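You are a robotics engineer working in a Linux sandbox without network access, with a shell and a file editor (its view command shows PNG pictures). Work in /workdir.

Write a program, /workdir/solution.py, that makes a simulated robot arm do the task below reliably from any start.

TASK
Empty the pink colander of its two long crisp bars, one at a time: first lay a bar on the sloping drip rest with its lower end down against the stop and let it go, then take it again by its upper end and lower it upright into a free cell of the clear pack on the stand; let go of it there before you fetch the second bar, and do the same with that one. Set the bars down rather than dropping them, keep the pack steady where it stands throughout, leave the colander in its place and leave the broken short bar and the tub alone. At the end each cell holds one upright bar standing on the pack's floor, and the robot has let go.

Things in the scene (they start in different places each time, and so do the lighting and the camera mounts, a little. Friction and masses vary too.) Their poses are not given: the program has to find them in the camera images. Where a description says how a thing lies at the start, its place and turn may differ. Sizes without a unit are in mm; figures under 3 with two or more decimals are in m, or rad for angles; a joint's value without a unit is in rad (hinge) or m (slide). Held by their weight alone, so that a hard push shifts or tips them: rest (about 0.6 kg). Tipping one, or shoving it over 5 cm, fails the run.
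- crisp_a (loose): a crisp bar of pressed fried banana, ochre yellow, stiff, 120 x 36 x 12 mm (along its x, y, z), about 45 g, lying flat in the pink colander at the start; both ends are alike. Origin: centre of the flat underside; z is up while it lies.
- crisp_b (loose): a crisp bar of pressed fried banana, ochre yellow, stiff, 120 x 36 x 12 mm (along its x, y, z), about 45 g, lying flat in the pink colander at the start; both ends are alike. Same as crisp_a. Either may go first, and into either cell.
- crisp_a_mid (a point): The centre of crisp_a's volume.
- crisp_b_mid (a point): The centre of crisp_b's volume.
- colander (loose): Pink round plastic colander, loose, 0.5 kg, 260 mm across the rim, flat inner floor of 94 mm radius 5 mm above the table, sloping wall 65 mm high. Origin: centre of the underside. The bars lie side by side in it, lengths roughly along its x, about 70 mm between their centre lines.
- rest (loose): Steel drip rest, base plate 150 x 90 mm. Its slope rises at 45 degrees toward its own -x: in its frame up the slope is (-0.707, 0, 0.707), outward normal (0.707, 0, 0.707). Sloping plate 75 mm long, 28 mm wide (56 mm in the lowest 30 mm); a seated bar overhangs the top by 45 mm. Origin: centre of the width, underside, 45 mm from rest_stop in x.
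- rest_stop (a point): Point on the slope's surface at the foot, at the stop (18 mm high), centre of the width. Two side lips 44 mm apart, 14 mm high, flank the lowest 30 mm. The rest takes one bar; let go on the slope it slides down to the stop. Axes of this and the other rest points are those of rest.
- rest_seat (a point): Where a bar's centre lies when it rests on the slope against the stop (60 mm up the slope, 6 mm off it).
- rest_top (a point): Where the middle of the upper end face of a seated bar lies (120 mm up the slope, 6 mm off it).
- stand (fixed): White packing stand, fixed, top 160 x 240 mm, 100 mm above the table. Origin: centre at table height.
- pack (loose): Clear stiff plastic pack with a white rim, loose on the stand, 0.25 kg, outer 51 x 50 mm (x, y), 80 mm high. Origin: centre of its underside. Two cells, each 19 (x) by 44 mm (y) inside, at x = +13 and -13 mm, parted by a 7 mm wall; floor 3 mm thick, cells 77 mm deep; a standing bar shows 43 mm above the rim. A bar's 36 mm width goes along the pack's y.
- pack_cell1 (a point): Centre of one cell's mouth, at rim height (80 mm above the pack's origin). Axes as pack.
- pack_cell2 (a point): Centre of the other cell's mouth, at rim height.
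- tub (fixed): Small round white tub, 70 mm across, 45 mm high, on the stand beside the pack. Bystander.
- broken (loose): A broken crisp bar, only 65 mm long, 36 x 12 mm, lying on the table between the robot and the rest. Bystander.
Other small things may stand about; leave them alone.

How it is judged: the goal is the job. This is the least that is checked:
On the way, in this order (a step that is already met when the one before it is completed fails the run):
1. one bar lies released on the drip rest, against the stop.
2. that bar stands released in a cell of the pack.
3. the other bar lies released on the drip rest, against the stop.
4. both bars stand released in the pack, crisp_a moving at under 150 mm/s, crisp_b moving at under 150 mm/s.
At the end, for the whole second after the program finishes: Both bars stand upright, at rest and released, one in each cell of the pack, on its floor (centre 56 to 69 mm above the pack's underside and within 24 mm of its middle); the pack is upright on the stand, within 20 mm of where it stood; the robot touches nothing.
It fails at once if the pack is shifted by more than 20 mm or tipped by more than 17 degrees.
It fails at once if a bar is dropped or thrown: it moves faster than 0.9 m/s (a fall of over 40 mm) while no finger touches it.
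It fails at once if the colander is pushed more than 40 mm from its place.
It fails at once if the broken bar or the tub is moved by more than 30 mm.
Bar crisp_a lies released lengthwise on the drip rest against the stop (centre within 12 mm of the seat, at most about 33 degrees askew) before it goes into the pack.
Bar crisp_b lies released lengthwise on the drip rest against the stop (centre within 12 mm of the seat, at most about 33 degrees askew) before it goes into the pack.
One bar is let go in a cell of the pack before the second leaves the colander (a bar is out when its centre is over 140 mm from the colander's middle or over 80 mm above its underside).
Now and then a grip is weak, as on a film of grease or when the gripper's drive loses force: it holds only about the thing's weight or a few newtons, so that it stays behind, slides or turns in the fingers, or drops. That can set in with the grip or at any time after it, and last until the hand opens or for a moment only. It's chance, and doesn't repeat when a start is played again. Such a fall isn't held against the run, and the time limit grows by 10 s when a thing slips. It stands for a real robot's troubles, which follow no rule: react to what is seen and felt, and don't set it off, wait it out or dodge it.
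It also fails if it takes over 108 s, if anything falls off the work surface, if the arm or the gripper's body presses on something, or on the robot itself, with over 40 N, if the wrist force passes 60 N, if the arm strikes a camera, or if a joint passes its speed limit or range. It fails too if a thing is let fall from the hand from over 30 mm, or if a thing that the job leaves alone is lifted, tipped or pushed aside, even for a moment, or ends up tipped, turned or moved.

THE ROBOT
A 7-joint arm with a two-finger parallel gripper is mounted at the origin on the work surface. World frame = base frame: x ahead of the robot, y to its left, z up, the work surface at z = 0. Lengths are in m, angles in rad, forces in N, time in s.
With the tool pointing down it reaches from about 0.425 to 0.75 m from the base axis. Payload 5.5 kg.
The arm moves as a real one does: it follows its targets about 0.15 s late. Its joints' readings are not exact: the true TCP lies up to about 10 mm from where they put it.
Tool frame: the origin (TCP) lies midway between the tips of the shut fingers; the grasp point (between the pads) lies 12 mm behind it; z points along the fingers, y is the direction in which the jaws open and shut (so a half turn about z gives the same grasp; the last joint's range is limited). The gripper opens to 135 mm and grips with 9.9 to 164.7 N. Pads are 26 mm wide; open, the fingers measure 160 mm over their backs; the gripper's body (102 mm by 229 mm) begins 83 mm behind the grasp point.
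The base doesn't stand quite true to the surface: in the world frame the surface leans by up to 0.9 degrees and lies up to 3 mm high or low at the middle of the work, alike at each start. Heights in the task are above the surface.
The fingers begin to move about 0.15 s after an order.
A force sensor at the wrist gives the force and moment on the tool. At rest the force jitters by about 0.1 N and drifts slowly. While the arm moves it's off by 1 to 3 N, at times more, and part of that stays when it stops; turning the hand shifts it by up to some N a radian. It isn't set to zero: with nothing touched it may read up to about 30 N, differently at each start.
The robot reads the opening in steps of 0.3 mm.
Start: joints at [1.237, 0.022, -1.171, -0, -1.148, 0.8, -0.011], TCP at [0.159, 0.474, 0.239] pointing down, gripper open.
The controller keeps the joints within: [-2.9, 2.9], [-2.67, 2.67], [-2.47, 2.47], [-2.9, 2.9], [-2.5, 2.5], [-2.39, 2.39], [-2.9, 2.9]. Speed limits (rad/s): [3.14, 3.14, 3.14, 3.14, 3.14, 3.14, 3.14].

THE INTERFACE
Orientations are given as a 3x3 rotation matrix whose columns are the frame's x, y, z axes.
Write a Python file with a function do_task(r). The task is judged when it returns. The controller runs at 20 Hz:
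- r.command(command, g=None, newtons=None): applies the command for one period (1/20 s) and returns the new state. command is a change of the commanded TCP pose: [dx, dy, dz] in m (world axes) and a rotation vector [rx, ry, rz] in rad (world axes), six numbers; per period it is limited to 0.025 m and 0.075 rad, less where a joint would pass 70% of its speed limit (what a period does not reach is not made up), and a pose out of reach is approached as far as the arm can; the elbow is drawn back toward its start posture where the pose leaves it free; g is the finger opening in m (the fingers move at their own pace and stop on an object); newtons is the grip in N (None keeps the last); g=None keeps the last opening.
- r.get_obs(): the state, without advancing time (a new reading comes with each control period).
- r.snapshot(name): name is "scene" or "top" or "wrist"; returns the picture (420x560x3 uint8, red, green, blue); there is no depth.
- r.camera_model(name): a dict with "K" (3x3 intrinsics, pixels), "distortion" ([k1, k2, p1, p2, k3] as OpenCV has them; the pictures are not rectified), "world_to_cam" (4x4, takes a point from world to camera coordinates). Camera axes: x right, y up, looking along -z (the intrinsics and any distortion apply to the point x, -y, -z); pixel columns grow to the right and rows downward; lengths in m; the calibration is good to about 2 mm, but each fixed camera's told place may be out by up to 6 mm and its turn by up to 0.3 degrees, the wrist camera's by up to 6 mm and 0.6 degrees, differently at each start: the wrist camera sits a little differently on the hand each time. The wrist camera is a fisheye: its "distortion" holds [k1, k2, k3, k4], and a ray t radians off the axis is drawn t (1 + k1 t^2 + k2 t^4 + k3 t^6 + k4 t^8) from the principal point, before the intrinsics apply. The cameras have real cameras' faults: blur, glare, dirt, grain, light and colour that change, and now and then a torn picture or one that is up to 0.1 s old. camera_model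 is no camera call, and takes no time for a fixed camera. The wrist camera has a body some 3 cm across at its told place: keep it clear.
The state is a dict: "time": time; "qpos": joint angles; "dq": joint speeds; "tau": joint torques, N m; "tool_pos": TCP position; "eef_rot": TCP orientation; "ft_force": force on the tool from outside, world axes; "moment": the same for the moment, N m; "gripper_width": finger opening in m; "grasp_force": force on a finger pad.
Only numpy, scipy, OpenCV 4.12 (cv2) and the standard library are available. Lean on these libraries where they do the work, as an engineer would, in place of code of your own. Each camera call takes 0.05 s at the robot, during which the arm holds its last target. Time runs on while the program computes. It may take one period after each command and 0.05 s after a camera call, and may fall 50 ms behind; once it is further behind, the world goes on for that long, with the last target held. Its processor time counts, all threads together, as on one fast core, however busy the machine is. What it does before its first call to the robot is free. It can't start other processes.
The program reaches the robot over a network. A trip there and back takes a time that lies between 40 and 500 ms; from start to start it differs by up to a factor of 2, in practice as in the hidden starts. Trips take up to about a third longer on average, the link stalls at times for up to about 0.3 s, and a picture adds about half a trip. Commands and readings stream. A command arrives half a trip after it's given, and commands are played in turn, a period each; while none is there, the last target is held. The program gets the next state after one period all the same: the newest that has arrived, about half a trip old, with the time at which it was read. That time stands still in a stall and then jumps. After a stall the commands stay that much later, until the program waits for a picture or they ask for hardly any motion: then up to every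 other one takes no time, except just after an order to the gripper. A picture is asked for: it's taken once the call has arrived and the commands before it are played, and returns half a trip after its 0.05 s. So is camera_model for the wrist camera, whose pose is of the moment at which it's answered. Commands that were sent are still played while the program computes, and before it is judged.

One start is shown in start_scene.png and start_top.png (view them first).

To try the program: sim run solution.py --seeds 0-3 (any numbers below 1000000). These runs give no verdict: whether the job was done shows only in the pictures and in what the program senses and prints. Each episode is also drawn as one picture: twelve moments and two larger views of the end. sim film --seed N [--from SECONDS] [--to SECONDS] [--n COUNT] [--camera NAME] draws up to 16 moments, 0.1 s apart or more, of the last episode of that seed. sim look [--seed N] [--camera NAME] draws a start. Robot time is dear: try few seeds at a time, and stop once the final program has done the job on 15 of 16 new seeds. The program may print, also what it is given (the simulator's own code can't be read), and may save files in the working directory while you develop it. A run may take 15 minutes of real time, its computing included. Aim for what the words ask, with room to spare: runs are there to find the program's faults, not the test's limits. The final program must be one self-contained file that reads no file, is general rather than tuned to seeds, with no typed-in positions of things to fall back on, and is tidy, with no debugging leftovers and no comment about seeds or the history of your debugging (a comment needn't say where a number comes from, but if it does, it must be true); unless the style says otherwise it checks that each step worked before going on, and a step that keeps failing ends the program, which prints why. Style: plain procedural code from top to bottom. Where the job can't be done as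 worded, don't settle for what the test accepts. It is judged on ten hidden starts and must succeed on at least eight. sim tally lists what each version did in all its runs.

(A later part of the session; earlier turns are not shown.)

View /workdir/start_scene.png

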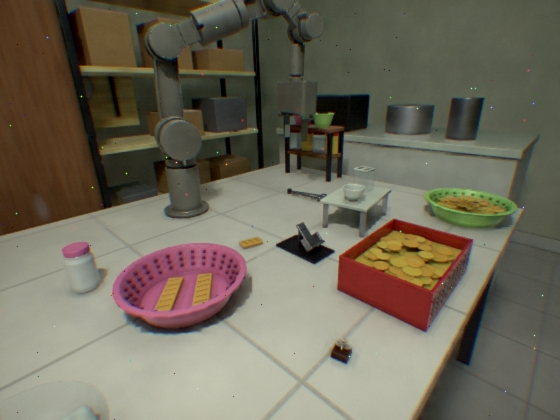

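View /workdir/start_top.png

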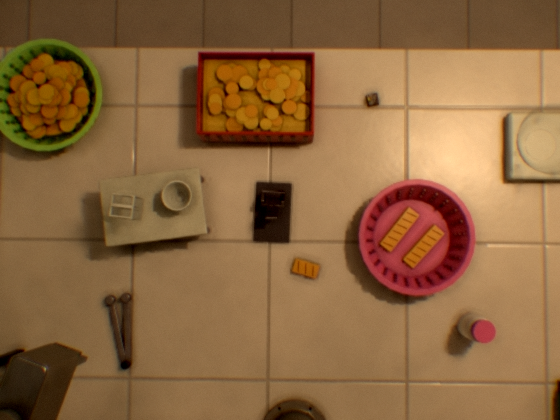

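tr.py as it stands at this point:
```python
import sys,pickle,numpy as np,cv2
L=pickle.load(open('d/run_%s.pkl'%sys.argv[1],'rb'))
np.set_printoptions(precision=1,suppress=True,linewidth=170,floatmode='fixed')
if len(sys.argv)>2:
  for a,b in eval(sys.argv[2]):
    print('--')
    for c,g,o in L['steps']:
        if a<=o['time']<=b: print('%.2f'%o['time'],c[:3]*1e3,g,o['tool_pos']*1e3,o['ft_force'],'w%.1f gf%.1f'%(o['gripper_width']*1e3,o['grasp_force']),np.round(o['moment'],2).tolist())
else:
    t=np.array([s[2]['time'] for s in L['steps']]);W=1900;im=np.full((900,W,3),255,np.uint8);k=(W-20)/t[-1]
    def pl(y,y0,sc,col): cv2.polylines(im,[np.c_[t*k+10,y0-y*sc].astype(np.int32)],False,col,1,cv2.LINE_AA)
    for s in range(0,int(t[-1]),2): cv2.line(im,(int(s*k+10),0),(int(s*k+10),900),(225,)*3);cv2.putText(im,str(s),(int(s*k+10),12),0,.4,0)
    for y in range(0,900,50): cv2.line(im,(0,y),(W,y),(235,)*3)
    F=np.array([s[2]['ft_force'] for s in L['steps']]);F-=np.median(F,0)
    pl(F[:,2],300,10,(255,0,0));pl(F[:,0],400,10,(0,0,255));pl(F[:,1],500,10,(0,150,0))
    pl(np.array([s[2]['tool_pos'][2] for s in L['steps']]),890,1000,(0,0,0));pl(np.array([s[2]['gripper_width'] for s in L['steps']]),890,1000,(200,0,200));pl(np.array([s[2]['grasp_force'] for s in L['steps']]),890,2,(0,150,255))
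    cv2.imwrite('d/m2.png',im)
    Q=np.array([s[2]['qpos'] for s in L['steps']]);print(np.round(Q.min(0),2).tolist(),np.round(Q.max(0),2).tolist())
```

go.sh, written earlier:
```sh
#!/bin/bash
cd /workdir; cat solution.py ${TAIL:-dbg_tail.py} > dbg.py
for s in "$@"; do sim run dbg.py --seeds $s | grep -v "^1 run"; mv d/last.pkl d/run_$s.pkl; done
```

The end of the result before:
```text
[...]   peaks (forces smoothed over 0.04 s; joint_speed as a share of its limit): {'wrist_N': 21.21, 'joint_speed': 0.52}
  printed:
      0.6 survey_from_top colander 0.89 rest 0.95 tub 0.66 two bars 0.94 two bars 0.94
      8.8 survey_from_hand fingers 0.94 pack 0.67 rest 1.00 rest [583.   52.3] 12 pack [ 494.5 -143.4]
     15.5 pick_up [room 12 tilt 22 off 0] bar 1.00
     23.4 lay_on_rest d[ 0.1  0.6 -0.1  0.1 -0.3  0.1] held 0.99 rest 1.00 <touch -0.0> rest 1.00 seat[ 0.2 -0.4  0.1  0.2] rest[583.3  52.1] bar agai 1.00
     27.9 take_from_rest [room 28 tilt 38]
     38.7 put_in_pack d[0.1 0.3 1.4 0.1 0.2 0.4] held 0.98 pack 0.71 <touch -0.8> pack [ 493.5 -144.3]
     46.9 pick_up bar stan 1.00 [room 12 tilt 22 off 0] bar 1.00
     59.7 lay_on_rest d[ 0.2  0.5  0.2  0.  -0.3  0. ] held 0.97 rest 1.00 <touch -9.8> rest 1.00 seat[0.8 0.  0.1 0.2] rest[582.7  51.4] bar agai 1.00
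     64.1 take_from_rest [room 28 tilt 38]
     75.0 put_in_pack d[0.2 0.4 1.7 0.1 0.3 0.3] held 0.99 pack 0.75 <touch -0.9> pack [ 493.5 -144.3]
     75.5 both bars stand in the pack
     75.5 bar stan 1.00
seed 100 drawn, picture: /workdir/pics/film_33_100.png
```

```bash
cd /workdir && python3 tr.py 100; python3 tr.py 100 "[(51.5,58.5)]" | awk 'NR%3==0'
```

View /workdir/d/m2.png

```text
[-0.43, -0.69, -2.21, -0.09, -1.15, -0.06, -1.66] [1.24, 0.79, -0.42, 0.38, -0.72, 1.34, 0.91]
51.59 [ 0.0 -0.0 -1.3] None [589.2  49.9  86.4] [ 15.4 -19.0  -8.3] w36.0 gf7.2 [-0.13, -0.88, -0.07]
51.74 [-0.0 -0.0 -0.3] None [589.2  49.8  82.2] [ 15.4 -18.9  -8.6] w36.0 gf7.2 [-0.13, -0.88, -0.06]
51.89 [ 0.0 -0.0 -0.4] None [589.2  50.3  78.3] [ 15.6 -19.3  -8.8] w36.0 gf7.2 [-0.11, -0.88, -0.07]
52.04 [ 0.0 -0.0 -0.4] None [589.2  50.4  76.3] [ 15.4 -19.1  -8.9] w36.0 gf7.2 [-0.12, -0.88, -0.07]
52.19 [ 0.0 -0.0 -0.4] None [589.3  50.4  75.2] [ 15.3 -19.0  -8.6] w36.0 gf7.2 [-0.13, -0.88, -0.07]
52.34 [ 0.0 -0.0 -0.1] None [589.3  50.1  74.0] [ 15.5 -19.0  -8.8] w36.0 gf7.2 [-0.14, -0.88, -0.07]
52.48 [-0.0 -0.0 -0.1] None [589.4  49.8  72.8] [ 15.2 -18.8  -8.7] w36.0 gf7.2 [-0.13, -0.88, -0.07]
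52.61 [ 0.0 -0.0 -0.1] None [589.2  49.8  72.2] [ 15.0 -19.1  -8.2] w36.0 gf7.2 [-0.19, -0.75, -0.05]
52.79 [ 0.0 -0.0 -0.1] None [589.2  49.8  71.9] [ 15.1 -19.1  -7.9] w36.0 gf7.2 [-0.2, -0.73, -0.05]
52.93 [ 0.0 -0.0 -0.1] None [589.2  49.8  71.7] [ 15.2 -19.0  -7.6] w36.0 gf7.2 [-0.16, -0.75, -0.07]
53.09 [ 0.0 -0.0 -0.1] None [589.6  49.8  71.4] [ 14.9 -19.0  -7.9] w36.0 gf7.2 [-0.14, -0.73, -0.07]
53.24 [ 0.0 -0.0 -0.1] None [589.6  49.9  71.1] [ 15.1 -18.7  -7.6] w36.0 gf7.2 [-0.11, -0.76, -0.07]
53.39 [ 0.0 -0.0 -0.1] None [589.5  49.8  70.9] [ 15.3 -18.9  -7.8] w36.0 gf7.2 [-0.11, -0.77, -0.07]
53.54 [ 0.0 -0.0 -0.1] None [589.5  49.8  70.6] [ 15.2 -18.7  -7.6] w36.0 gf7.2 [-0.1, -0.77, -0.08]
53.69 [-0.0 -0.0 -0.1] None [589.4  49.8  70.0] [ 15.2 -18.9  -7.8] w36.0 gf7.2 [-0.12, -0.77, -0.07]
53.84 [ 0.0 -0.0 -0.1] None [589.3  49.8  69.5] [ 15.4 -18.9  -7.6] w36.0 gf7.2 [-0.13, -0.82, -0.07]
53.98 [ 0.0 -0.0 -0.1] None [589.1  49.8  69.2] [ 15.5 -19.1  -7.6] w36.0 gf7.2 [-0.16, -0.8, -0.05]
54.14 [ 0.0 -0.0 -0.1] None [589.3  49.8  69.0] [ 14.9 -18.9  -7.8] w36.0 gf7.2 [-0.12, -0.7, -0.07]
54.29 [ 0.0 -0.0 -0.1] None [589.3  49.8  68.8] [ 15.7 -18.7  -7.8] w36.0 gf7.2 [-0.09, -0.86, -0.08]
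54.44 [ 0.0 -0.0 -0.1] None [589.7  49.8  68.5] [ 15.0 -18.8  -7.7] w36.0 gf7.2 [-0.08, -0.71, -0.09]
54.59 [ 0.0 -0.0 -0.1] None [589.7  49.8  68.3] [ 15.2 -18.7  -7.6] w36.0 gf7.2 [-0.06, -0.76, -0.09]
54.67 [ 0.0 -0.0 -0.1] None [589.7  49.8  68.2] [ 15.2 -18.7  -7.6] w36.0 gf7.2 [-0.07, -0.77, -0.08]
54.89 [ 0.0 -0.0 -0.1] None [589.6  49.8  67.8] [ 15.1 -18.8  -7.5] w36.0 gf7.2 [-0.07, -0.76, -0.09]
55.04 [ 0.0 -0.0 -0.1] None [589.6  49.8  67.7] [ 15.0 -18.8  -7.5] w36.0 gf7.2 [-0.07, -0.75, -0.09]
55.19 [ 0.0 -0.0 -0.1] None [589.6  49.8  67.4] [ 15.0 -18.9  -7.5] w36.0 gf7.2 [-0.06, -0.74, -0.09]
55.34 [ 0.0 -0.0 -0.1] None [589.6  49.8  67.0] [ 15.2 -18.8  -8.0] w36.0 gf7.2 [-0.09, -0.77, -0.08]
55.49 [ 0.0 -0.0 -0.1] None [589.6  49.8  66.5] [ 14.8 -18.8  -7.7] w36.0 gf7.2 [-0.09, -0.72, -0.08]
55.64 [-0.0  0.0 -0.1] None [589.4  49.7  66.0] [ 15.4 -18.8  -7.5] w36.0 gf7.2 [-0.13, -0.8, -0.06]
55.78 [ 0.0 -0.0 -0.1] None [589.4  49.7  65.8] [ 15.3 -18.9  -7.7] w36.0 gf7.2 [-0.15, -0.77, -0.06]
55.94 [ 0.0 -0.0 -0.1] None [589.4  49.7  65.6] [ 15.1 -18.8  -7.6] w36.0 gf7.2 [-0.13, -0.74, -0.07]
56.09 [ 0.0 -0.0 -0.1] None [589.5  49.7  65.4] [ 15.0 -18.7  -7.8] w36.0 gf7.2 [-0.11, -0.73, -0.08]
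56.24 [ 0.0 -0.0 -0.1] None [589.6  49.7  65.2] [ 14.9 -18.7  -7.6] w36.0 gf7.2 [-0.08, -0.73, -0.09]
56.38 [ 0.0 -0.0 -0.1] None [589.6  49.7  65.0] [ 15.0 -18.6  -7.6] w36.0 gf7.2 [-0.06, -0.73, -0.09]
56.54 [ 0.0 -0.0 -0.1] None [589.6  49.7  64.8] [ 15.1 -18.6  -7.6] w36.0 gf7.2 [-0.07, -0.73, -0.08]
56.68 [-0.0  0.0 -0.1] None [589.6  49.7  64.1] [ 15.2 -18.9  -8.0] w36.0 gf7.2 [-0.11, -0.76, -0.08]
56.83 [ 0.0 -0.0 -0.1] None [589.7  49.7  63.8] [ 15.7 -18.7  -7.4] w36.0 gf7.2 [-0.09, -0.78, -0.07]
56.99 [ 0.0 -0.0 -0.1] None [589.4  49.7  63.3] [ 15.3 -18.9  -7.7] w36.0 gf7.2 [-0.16, -0.8, -0.06]
57.13 [ 0.0 -0.0 -0.1] None [589.4  49.7  63.1] [ 15.1 -19.4  -7.8] w36.0 gf7.2 [-0.24, -0.75, -0.03]
57.28 [ 0.0  0.0 -0.1] None [589.4  50.2  62.9] [ 15.1 -19.2  -7.8] w36.0 gf7.2 [-0.22, -0.74, -0.04]
57.44 [ 0.0 -0.0 -0.1] None [589.5  50.2  62.7] [ 15.1 -19.0  -7.9] w36.0 gf7.2 [-0.19, -0.73, -0.05]
57.59 [ 0.0 -0.0 -0.1] None [589.6  50.2  62.5] [ 15.2 -18.9  -7.7] w36.0 gf7.2 [-0.16, -0.74, -0.06]
57.73 [ 0.0 -0.0 -0.1] None [589.7  50.2  62.3] [ 15.0 -18.9  -7.7] w36.0 gf7.2 [-0.13, -0.74, -0.07]
57.88 [ 0.0 -0.0 -0.1] None [589.7  50.2  62.0] [ 15.8 -18.7  -7.5] w36.0 gf7.2 [-0.1, -0.81, -0.07]
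58.04 [0.0 0.0 0.0] 0.054 [589.6  50.2  61.7] [ 14.6 -19.1  -1.1] w36.0 gf15.0 [-0.29, 0.0, -0.03]
58.18 [0.0 0.0 0.0] None [589.5  50.1  61.7] [ 14.6 -19.1   0.9] w36.0 gf15.0 [-0.33, 0.19, -0.02]
58.33 [0.0 0.0 0.0] None [589.5  50.1  61.3] [ 13.8 -20.0  -6.8] w36.0 gf0.0 [-0.28, -0.63, -0.05]
58.49 [0.0 0.0 0.0] 0.08 [589.4  50.1  60.0] [ 15.2 -19.0  -8.2] w52.5 gf0.0 [-0.13, -0.84, -0.07]
```

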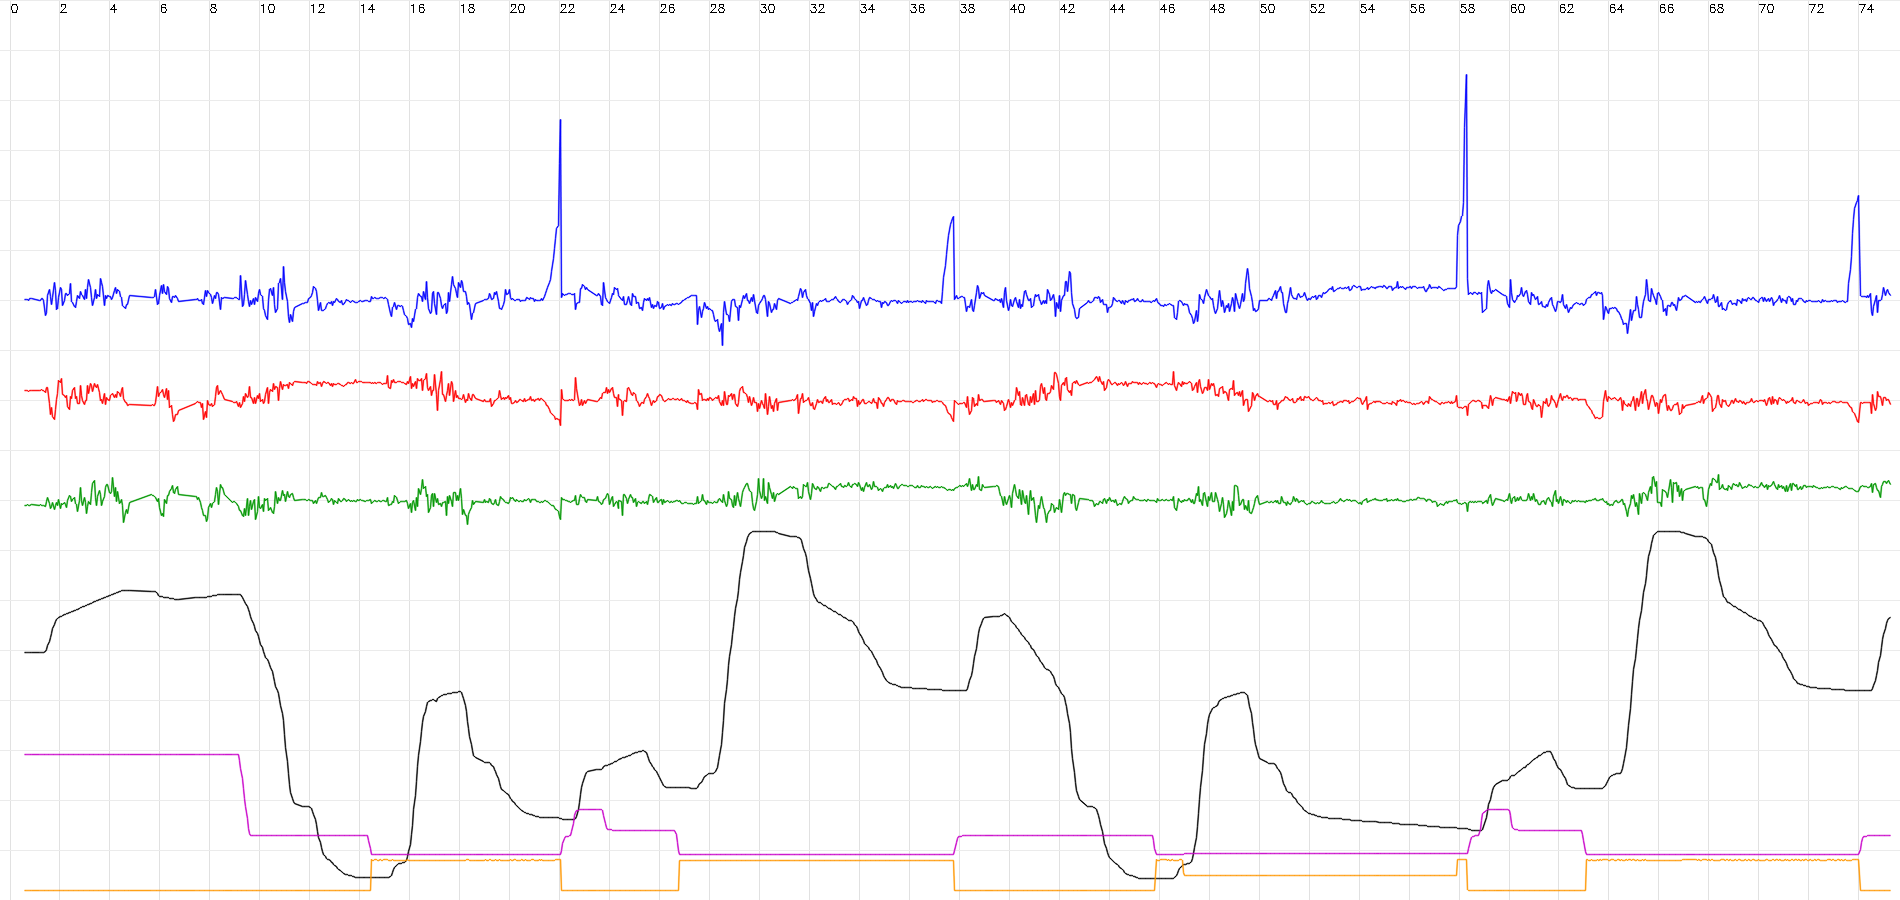

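```bash
cd /workdir && cp solution.py sol_v5.py; cat > ends.py <<'X'
import sys,glob,re,cv2,numpy as np
ims=[]
for s in sys.argv[1:]:
    p=max(glob.glob('pics/film_*_%s.png'%s),key=lambda p:int(p.split('_')[1]));im=cv2.imread(p)
    a=cv2.resize(im[675:],None,fx=.8,fy=.8,interpolation=cv2.INTER_AREA);cv2.putText(a,s,(380,30),0,1,(0,255,255),2);ims.append(a)
if len(ims)%2: ims.append(ims[0]*0)
cv2.imwrite('d/e.png',np.vstack([np.hstack(ims[i:i+2]) for i in range(0,len(ims),2)]))
X
sim run solution.py --seeds 104-107 | grep -v drawn; python3 ends.py 104 105 106 107
```

View /workdir/d/e.png

```text
seed 104: ran (70.56 s, 1.28 s of it while the program computed)
  peaks (forces smoothed over 0.04 s; joint_speed as a share of its limit): {'wrist_N': 10.88, 'joint_speed': 0.7}
  printed:
    both bars stand in the pack
seed 105: ran (64.84 s, 1.22 s of it while the program computed)
  peaks (forces smoothed over 0.04 s; joint_speed as a share of its limit): {'wrist_N': 15.74, 'joint_speed': 0.52}
  printed:
    both bars stand in the pack
seed 106: ran (81.73 s, 1.37 s of it while the program computed)
  peaks (forces smoothed over 0.04 s; joint_speed as a share of its limit): {'wrist_N': 19.72, 'joint_speed': 0.55}
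  printed:
    bar 1, lying: the bar slipped out of the fingers
    both bars stand in the pack
seed 107: ran (95.92 s, 1.49 s of it while the program computed)
  peaks (forces smoothed over 0.04 s; joint_speed as a share of its limit): {'wrist_N': 28.19, 'joint_speed': 0.55}
  printed:
    bar 2, lying: the bar slipped out of the fingers
    bar 2, lying: the fingers did not close on the bar's sides
    both bars stand in the pack
4 run
```

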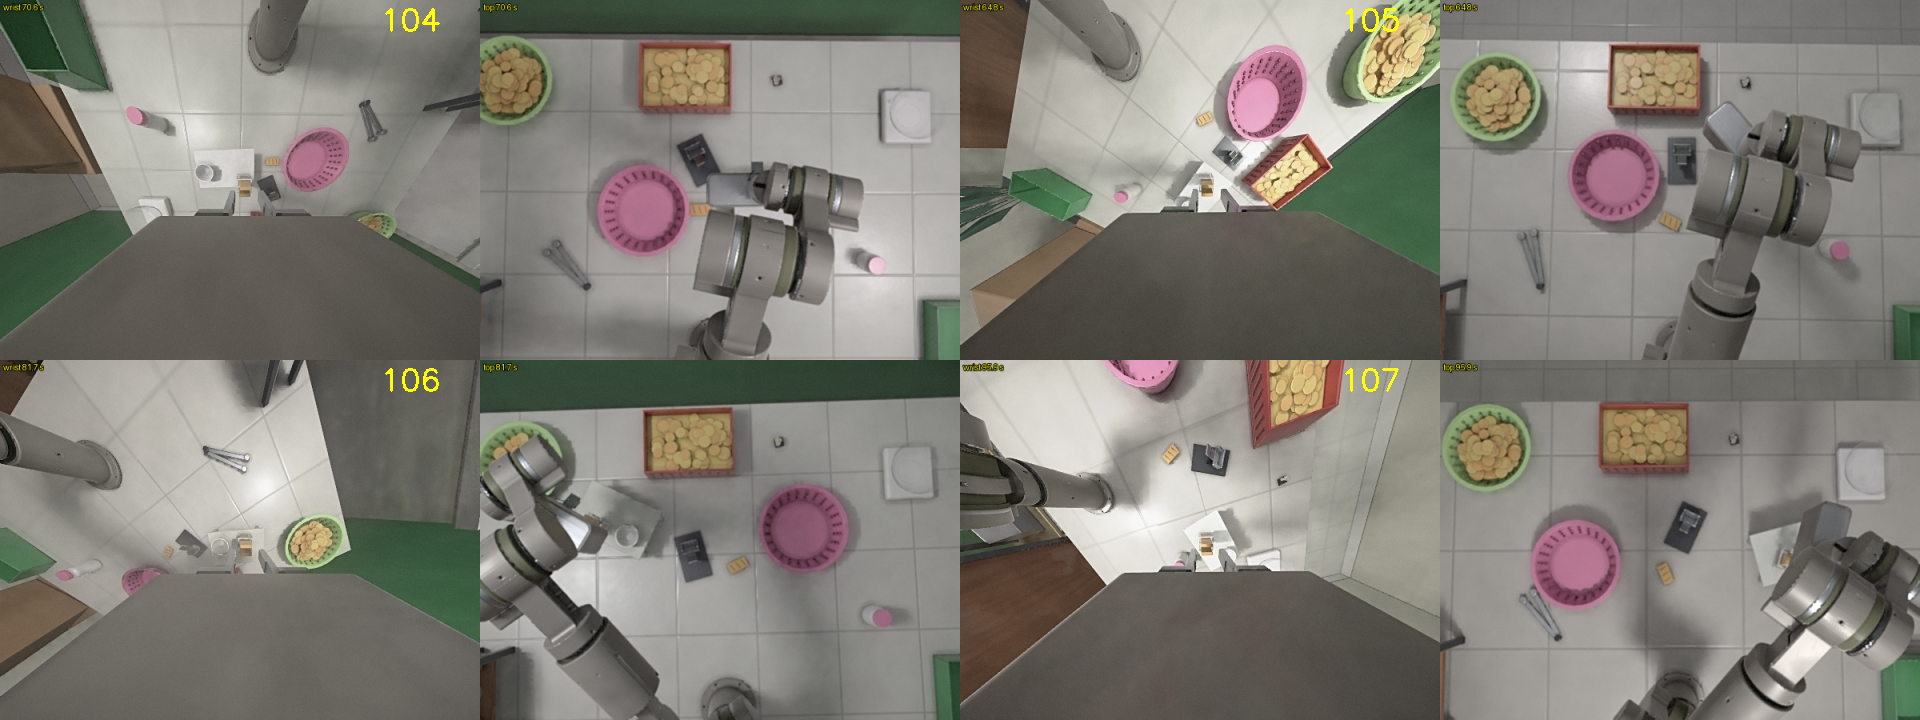

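```bash
cd /workdir && sim film --seed 107 --from 43 --to 70 --n 16 --camera wrist; ./go.sh 104; python3 - <<'X'
import pickle,numpy as np
np.set_printoptions(precision=2,suppress=True,linewidth=170)
L=pickle.load(open('/workdir/d/run_104.pkl','rb'))
for c,g,o in L['steps']:
    if abs(o['dq']).max()>1.7: print('%.2f'%o['time'],o['dq'],o['qpos'],o['tool_pos'])
X
```

```text
picture: /workdir/pics/part_3_107.png
seed 104: ran (70.38 s, 1.2 s of it while the program computed)
  peaks (forces smoothed over 0.04 s; joint_speed as a share of its limit): {'wrist_N': 11.2, 'joint_speed': 0.7}
  printed:
      0.6 survey_from_top colander 0.91 rest 0.93 tub 0.62 two bars 0.95 two bars 0.94
      8.5 survey_from_hand fingers 0.95 pack 0.53 rest 1.00 rest [576.   60.8] 27 pack [488.  -90.5]
     14.7 pick_up [room 12 tilt 22 off 0] bar 0.94
     21.8 lay_on_rest d[1.1 0.  1.7 0.1 0.7 0.3] held 0.97 rest 1.00 <touch +3.6> rest 1.00 seat[-0.1  1.2 -0.1  0.1] rest[577.7  60.7] bar agai 1.00
     25.7 take_from_rest [room 16 tilt 14]
     37.7 put_in_pack d[-0.1  0.6  1.6 -0.  -0.4  1.2] held 0.90 pack 0.53 <touch -0.1> pack [487.3 -90.6]
     44.5 pick_up bar stan 1.00 [room 12 tilt 22 off 0] bar 0.97
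     51.9 lay_on_rest d[ 0.4  0.1  0.   0.  -0.1  0.1] held 1.00 rest 1.00 <touch +1.1> rest 1.00 seat[ 0.3 -0.7 -0.   0.1] rest[578.7  61.4] bar agai 1.00
     55.9 take_from_rest [room 17 tilt 14]
     68.2 put_in_pack d[-0.1  0.4  1.6 -0.  -0.1  0.7] held 0.83 pack 0.41 <touch -0.4> pack [485.8 -90.6]
     68.9 both bars stand in the pack
     68.9 bar stan 0.96
seed 104 drawn, picture: /workdir/pics/film_38_104.png
9.39 [ 0.78 -0.67 -0.89 -0.4  -0.22 -0.62  1.77] [ 0.29 -0.03 -1.2  -0.08 -1.12  0.74  0.52] [0.52 0.12 0.26]
9.44 [ 0.84 -0.61 -0.83 -0.45 -0.21 -0.55  1.83] [ 0.33 -0.06 -1.24 -0.1  -1.13  0.71  0.61] [0.51 0.13 0.25]
9.48 [ 0.89 -0.55 -0.78 -0.48 -0.2  -0.49  1.88] [ 0.37 -0.09 -1.28 -0.12 -1.14  0.69  0.69] [0.5  0.13 0.25]
9.54 [ 0.95 -0.46 -0.71 -0.52 -0.18 -0.4   1.94] [ 0.42 -0.12 -1.32 -0.15 -1.15  0.66  0.8 ] [0.49 0.14 0.24]
9.58 [ 0.98 -0.39 -0.65 -0.54 -0.17 -0.33  1.97] [ 0.46 -0.13 -1.35 -0.17 -1.15  0.65  0.88] [0.49 0.15 0.24]
9.64 [ 1.01 -0.29 -0.56 -0.55 -0.16 -0.24  2.  ] [ 0.52 -0.15 -1.38 -0.21 -1.16  0.63  1.  ] [0.48 0.16 0.23]
9.69 [ 1.01 -0.19 -0.49 -0.55 -0.15 -0.15  2.02] [ 0.57 -0.17 -1.41 -0.23 -1.17  0.62  1.1 ] [0.47 0.16 0.23]
9.74 [ 1.01 -0.1  -0.41 -0.53 -0.14 -0.07  2.02] [ 0.62 -0.17 -1.43 -0.26 -1.18  0.61  1.2 ] [0.46 0.17 0.22]
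9.78 [ 0.99 -0.02 -0.34 -0.5  -0.13 -0.01  2.  ] [ 0.67 -0.18 -1.45 -0.28 -1.18  0.61  1.29] [0.45 0.17 0.22]
9.84 [ 0.94  0.   -0.27 -0.44 -0.12 -0.    1.96] [ 0.72 -0.18 -1.47 -0.31 -1.19  0.61  1.4 ] [0.44 0.18 0.21]
9.89 [ 0.86  0.11 -0.2  -0.38 -0.09 -0.    1.86] [ 0.77 -0.17 -1.48 -0.33 -1.2   0.61  1.5 ] [0.43 0.19 0.21]
15.97 [-0.9  -0.2   0.03  0.54  0.   -0.17 -1.71] [ 0.75 -0.2  -1.54 -0.3  -1.2   0.59  1.49] [0.42 0.18 0.18]
16.02 [-0.96 -0.11  0.08  0.58  0.   -0.11 -1.78] [ 0.7  -0.21 -1.54 -0.27 -1.2   0.58  1.4 ] [0.42 0.18 0.18]
16.07 [-0.99 -0.02  0.15  0.61  0.06 -0.05 -1.82] [ 0.66 -0.21 -1.53 -0.24 -1.2   0.58  1.31] [0.42 0.17 0.18]
16.12 [-1.   -0.    0.19  0.62  0.08  0.   -1.84] [ 0.61 -0.21 -1.52 -0.21 -1.2   0.58  1.24] [0.43 0.17 0.18]
16.18 [-0.98  0.12  0.3   0.61  0.09 -0.   -1.83] [ 0.56 -0.21 -1.51 -0.18 -1.19  0.58  1.13] [0.43 0.16 0.19]
16.23 [-0.95  0.25  0.36  0.58  0.1   0.07 -1.8 ] [ 0.51 -0.2  -1.49 -0.15 -1.19  0.58  1.04] [0.44 0.16 0.19]
16.27 [-0.9   0.36  0.43  0.55  0.1   0.25 -1.76] [ 0.46 -0.18 -1.47 -0.12 -1.18  0.59  0.95] [0.45 0.16 0.19]
16.32 [-0.86  0.43  0.48  0.51  0.1   0.32 -1.72] [ 0.43 -0.17 -1.45 -0.1  -1.18  0.6   0.88] [0.45 0.15 0.19]
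39.07 [ 0.87 -0.43 -0.61 -0.2  -0.06 -0.55  1.79] [-0.04 -0.08 -1.25 -0.02 -1.12  0.76  0.12] [ 0.51 -0.02  0.26]
39.12 [ 0.97 -0.42 -0.61 -0.3  -0.05 -0.53  1.93] [ 0.   -0.1  -1.28 -0.03 -1.12  0.74  0.21] [ 0.51 -0.01  0.25]
39.17 [ 1.   -0.36 -0.56 -0.36 -0.04 -0.48  1.9 ] [ 0.05 -0.12 -1.31 -0.04 -1.12  0.71  0.31] [0.51 0.01 0.25]
39.22 [ 1.08 -0.31 -0.52 -0.42 -0.03 -0.43  2.01] [ 0.1  -0.14 -1.33 -0.06 -1.12  0.69  0.41] [0.51 0.03 0.24]
39.26 [ 1.15 -0.26 -0.49 -0.47 -0.01 -0.38  2.08] [ 0.15 -0.15 -1.35 -0.08 -1.12  0.67  0.49] [0.51 0.04 0.24]
39.32 [ 1.21 -0.17 -0.42 -0.53 -0.   -0.3   2.13] [ 0.22 -0.16 -1.38 -0.11 -1.12  0.65  0.62] [0.51 0.06 0.24]
39.37 [ 1.24 -0.08 -0.35 -0.56  0.   -0.22  2.16] [ 0.28 -0.17 -1.4  -0.14 -1.12  0.64  0.72] [0.5  0.07 0.23]
39.42 [ 1.25  0.01 -0.28 -0.58  0.   -0.14  2.18] [ 0.34 -0.17 -1.42 -0.17 -1.12  0.63  0.83] [0.5  0.09 0.23]
39.47 [ 1.26  0.03 -0.18 -0.58 -0.   -0.05  2.19] [ 0.41 -0.17 -1.43 -0.2  -1.12  0.62  0.94] [0.5  0.11 0.22]
39.52 [ 1.25  0.18 -0.09 -0.58 -0.   -0.    2.19] [ 0.47 -0.17 -1.43 -0.23 -1.12  0.62  1.05] [0.49 0.12 0.22]
39.57 [ 1.23  0.32 -0.01 -0.56  0.    0.    2.19] [ 0.53 -0.15 -1.44 -0.25 -1.12  0.62  1.16] [0.49 0.14 0.22]
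39.62 [ 1.19  0.44 -0.   -0.52  0.06  0.12  2.18] [ 0.59 -0.14 -1.44 -0.28 -1.12  0.62  1.27] [0.48 0.16 0.21]
39.65 [ 1.15  0.51  0.06 -0.48  0.07  0.24  2.13] [ 0.63 -0.12 -1.44 -0.3  -1.12  0.63  1.34] [0.48 0.17 0.21]
39.72 [ 0.98  0.57  0.14 -0.37  0.08  0.26  1.9 ] [ 0.7  -0.08 -1.43 -0.33 -1.12  0.65  1.48] [0.47 0.18 0.2 ]
45.83 [-0.88 -0.19  0.    0.6   0.   -0.11 -1.73] [ 0.67 -0.05 -1.39 -0.25 -1.11  0.62  1.34] [0.48 0.22 0.19]
45.88 [-0.91 -0.1   0.    0.62  0.   -0.04 -1.76] [ 0.62 -0.05 -1.39 -0.22 -1.11  0.62  1.25] [0.48 0.21 0.19]
45.94 [-0.91  0.    0.09  0.62 -0.    0.   -1.77] [ 0.57 -0.06 -1.39 -0.18 -1.11  0.62  1.14] [0.48 0.2  0.19]
45.99 [-0.89  0.03  0.23  0.6  -0.    0.   -1.76] [ 0.53 -0.06 -1.38 -0.15 -1.11  0.62  1.06] [0.48 0.19 0.19]
46.04 [-0.86  0.17  0.32  0.56 -0.    0.17 -1.73] [ 0.48 -0.05 -1.36 -0.12 -1.11  0.62  0.97] [0.49 0.19 0.19]
46.08 [-0.83  0.26  0.38  0.53  0.    0.29 -1.7 ] [ 0.45 -0.04 -1.35 -0.1  -1.11  0.63  0.9 ] [0.49 0.18 0.19]
```

View /workdir/pics/part_3_107.png

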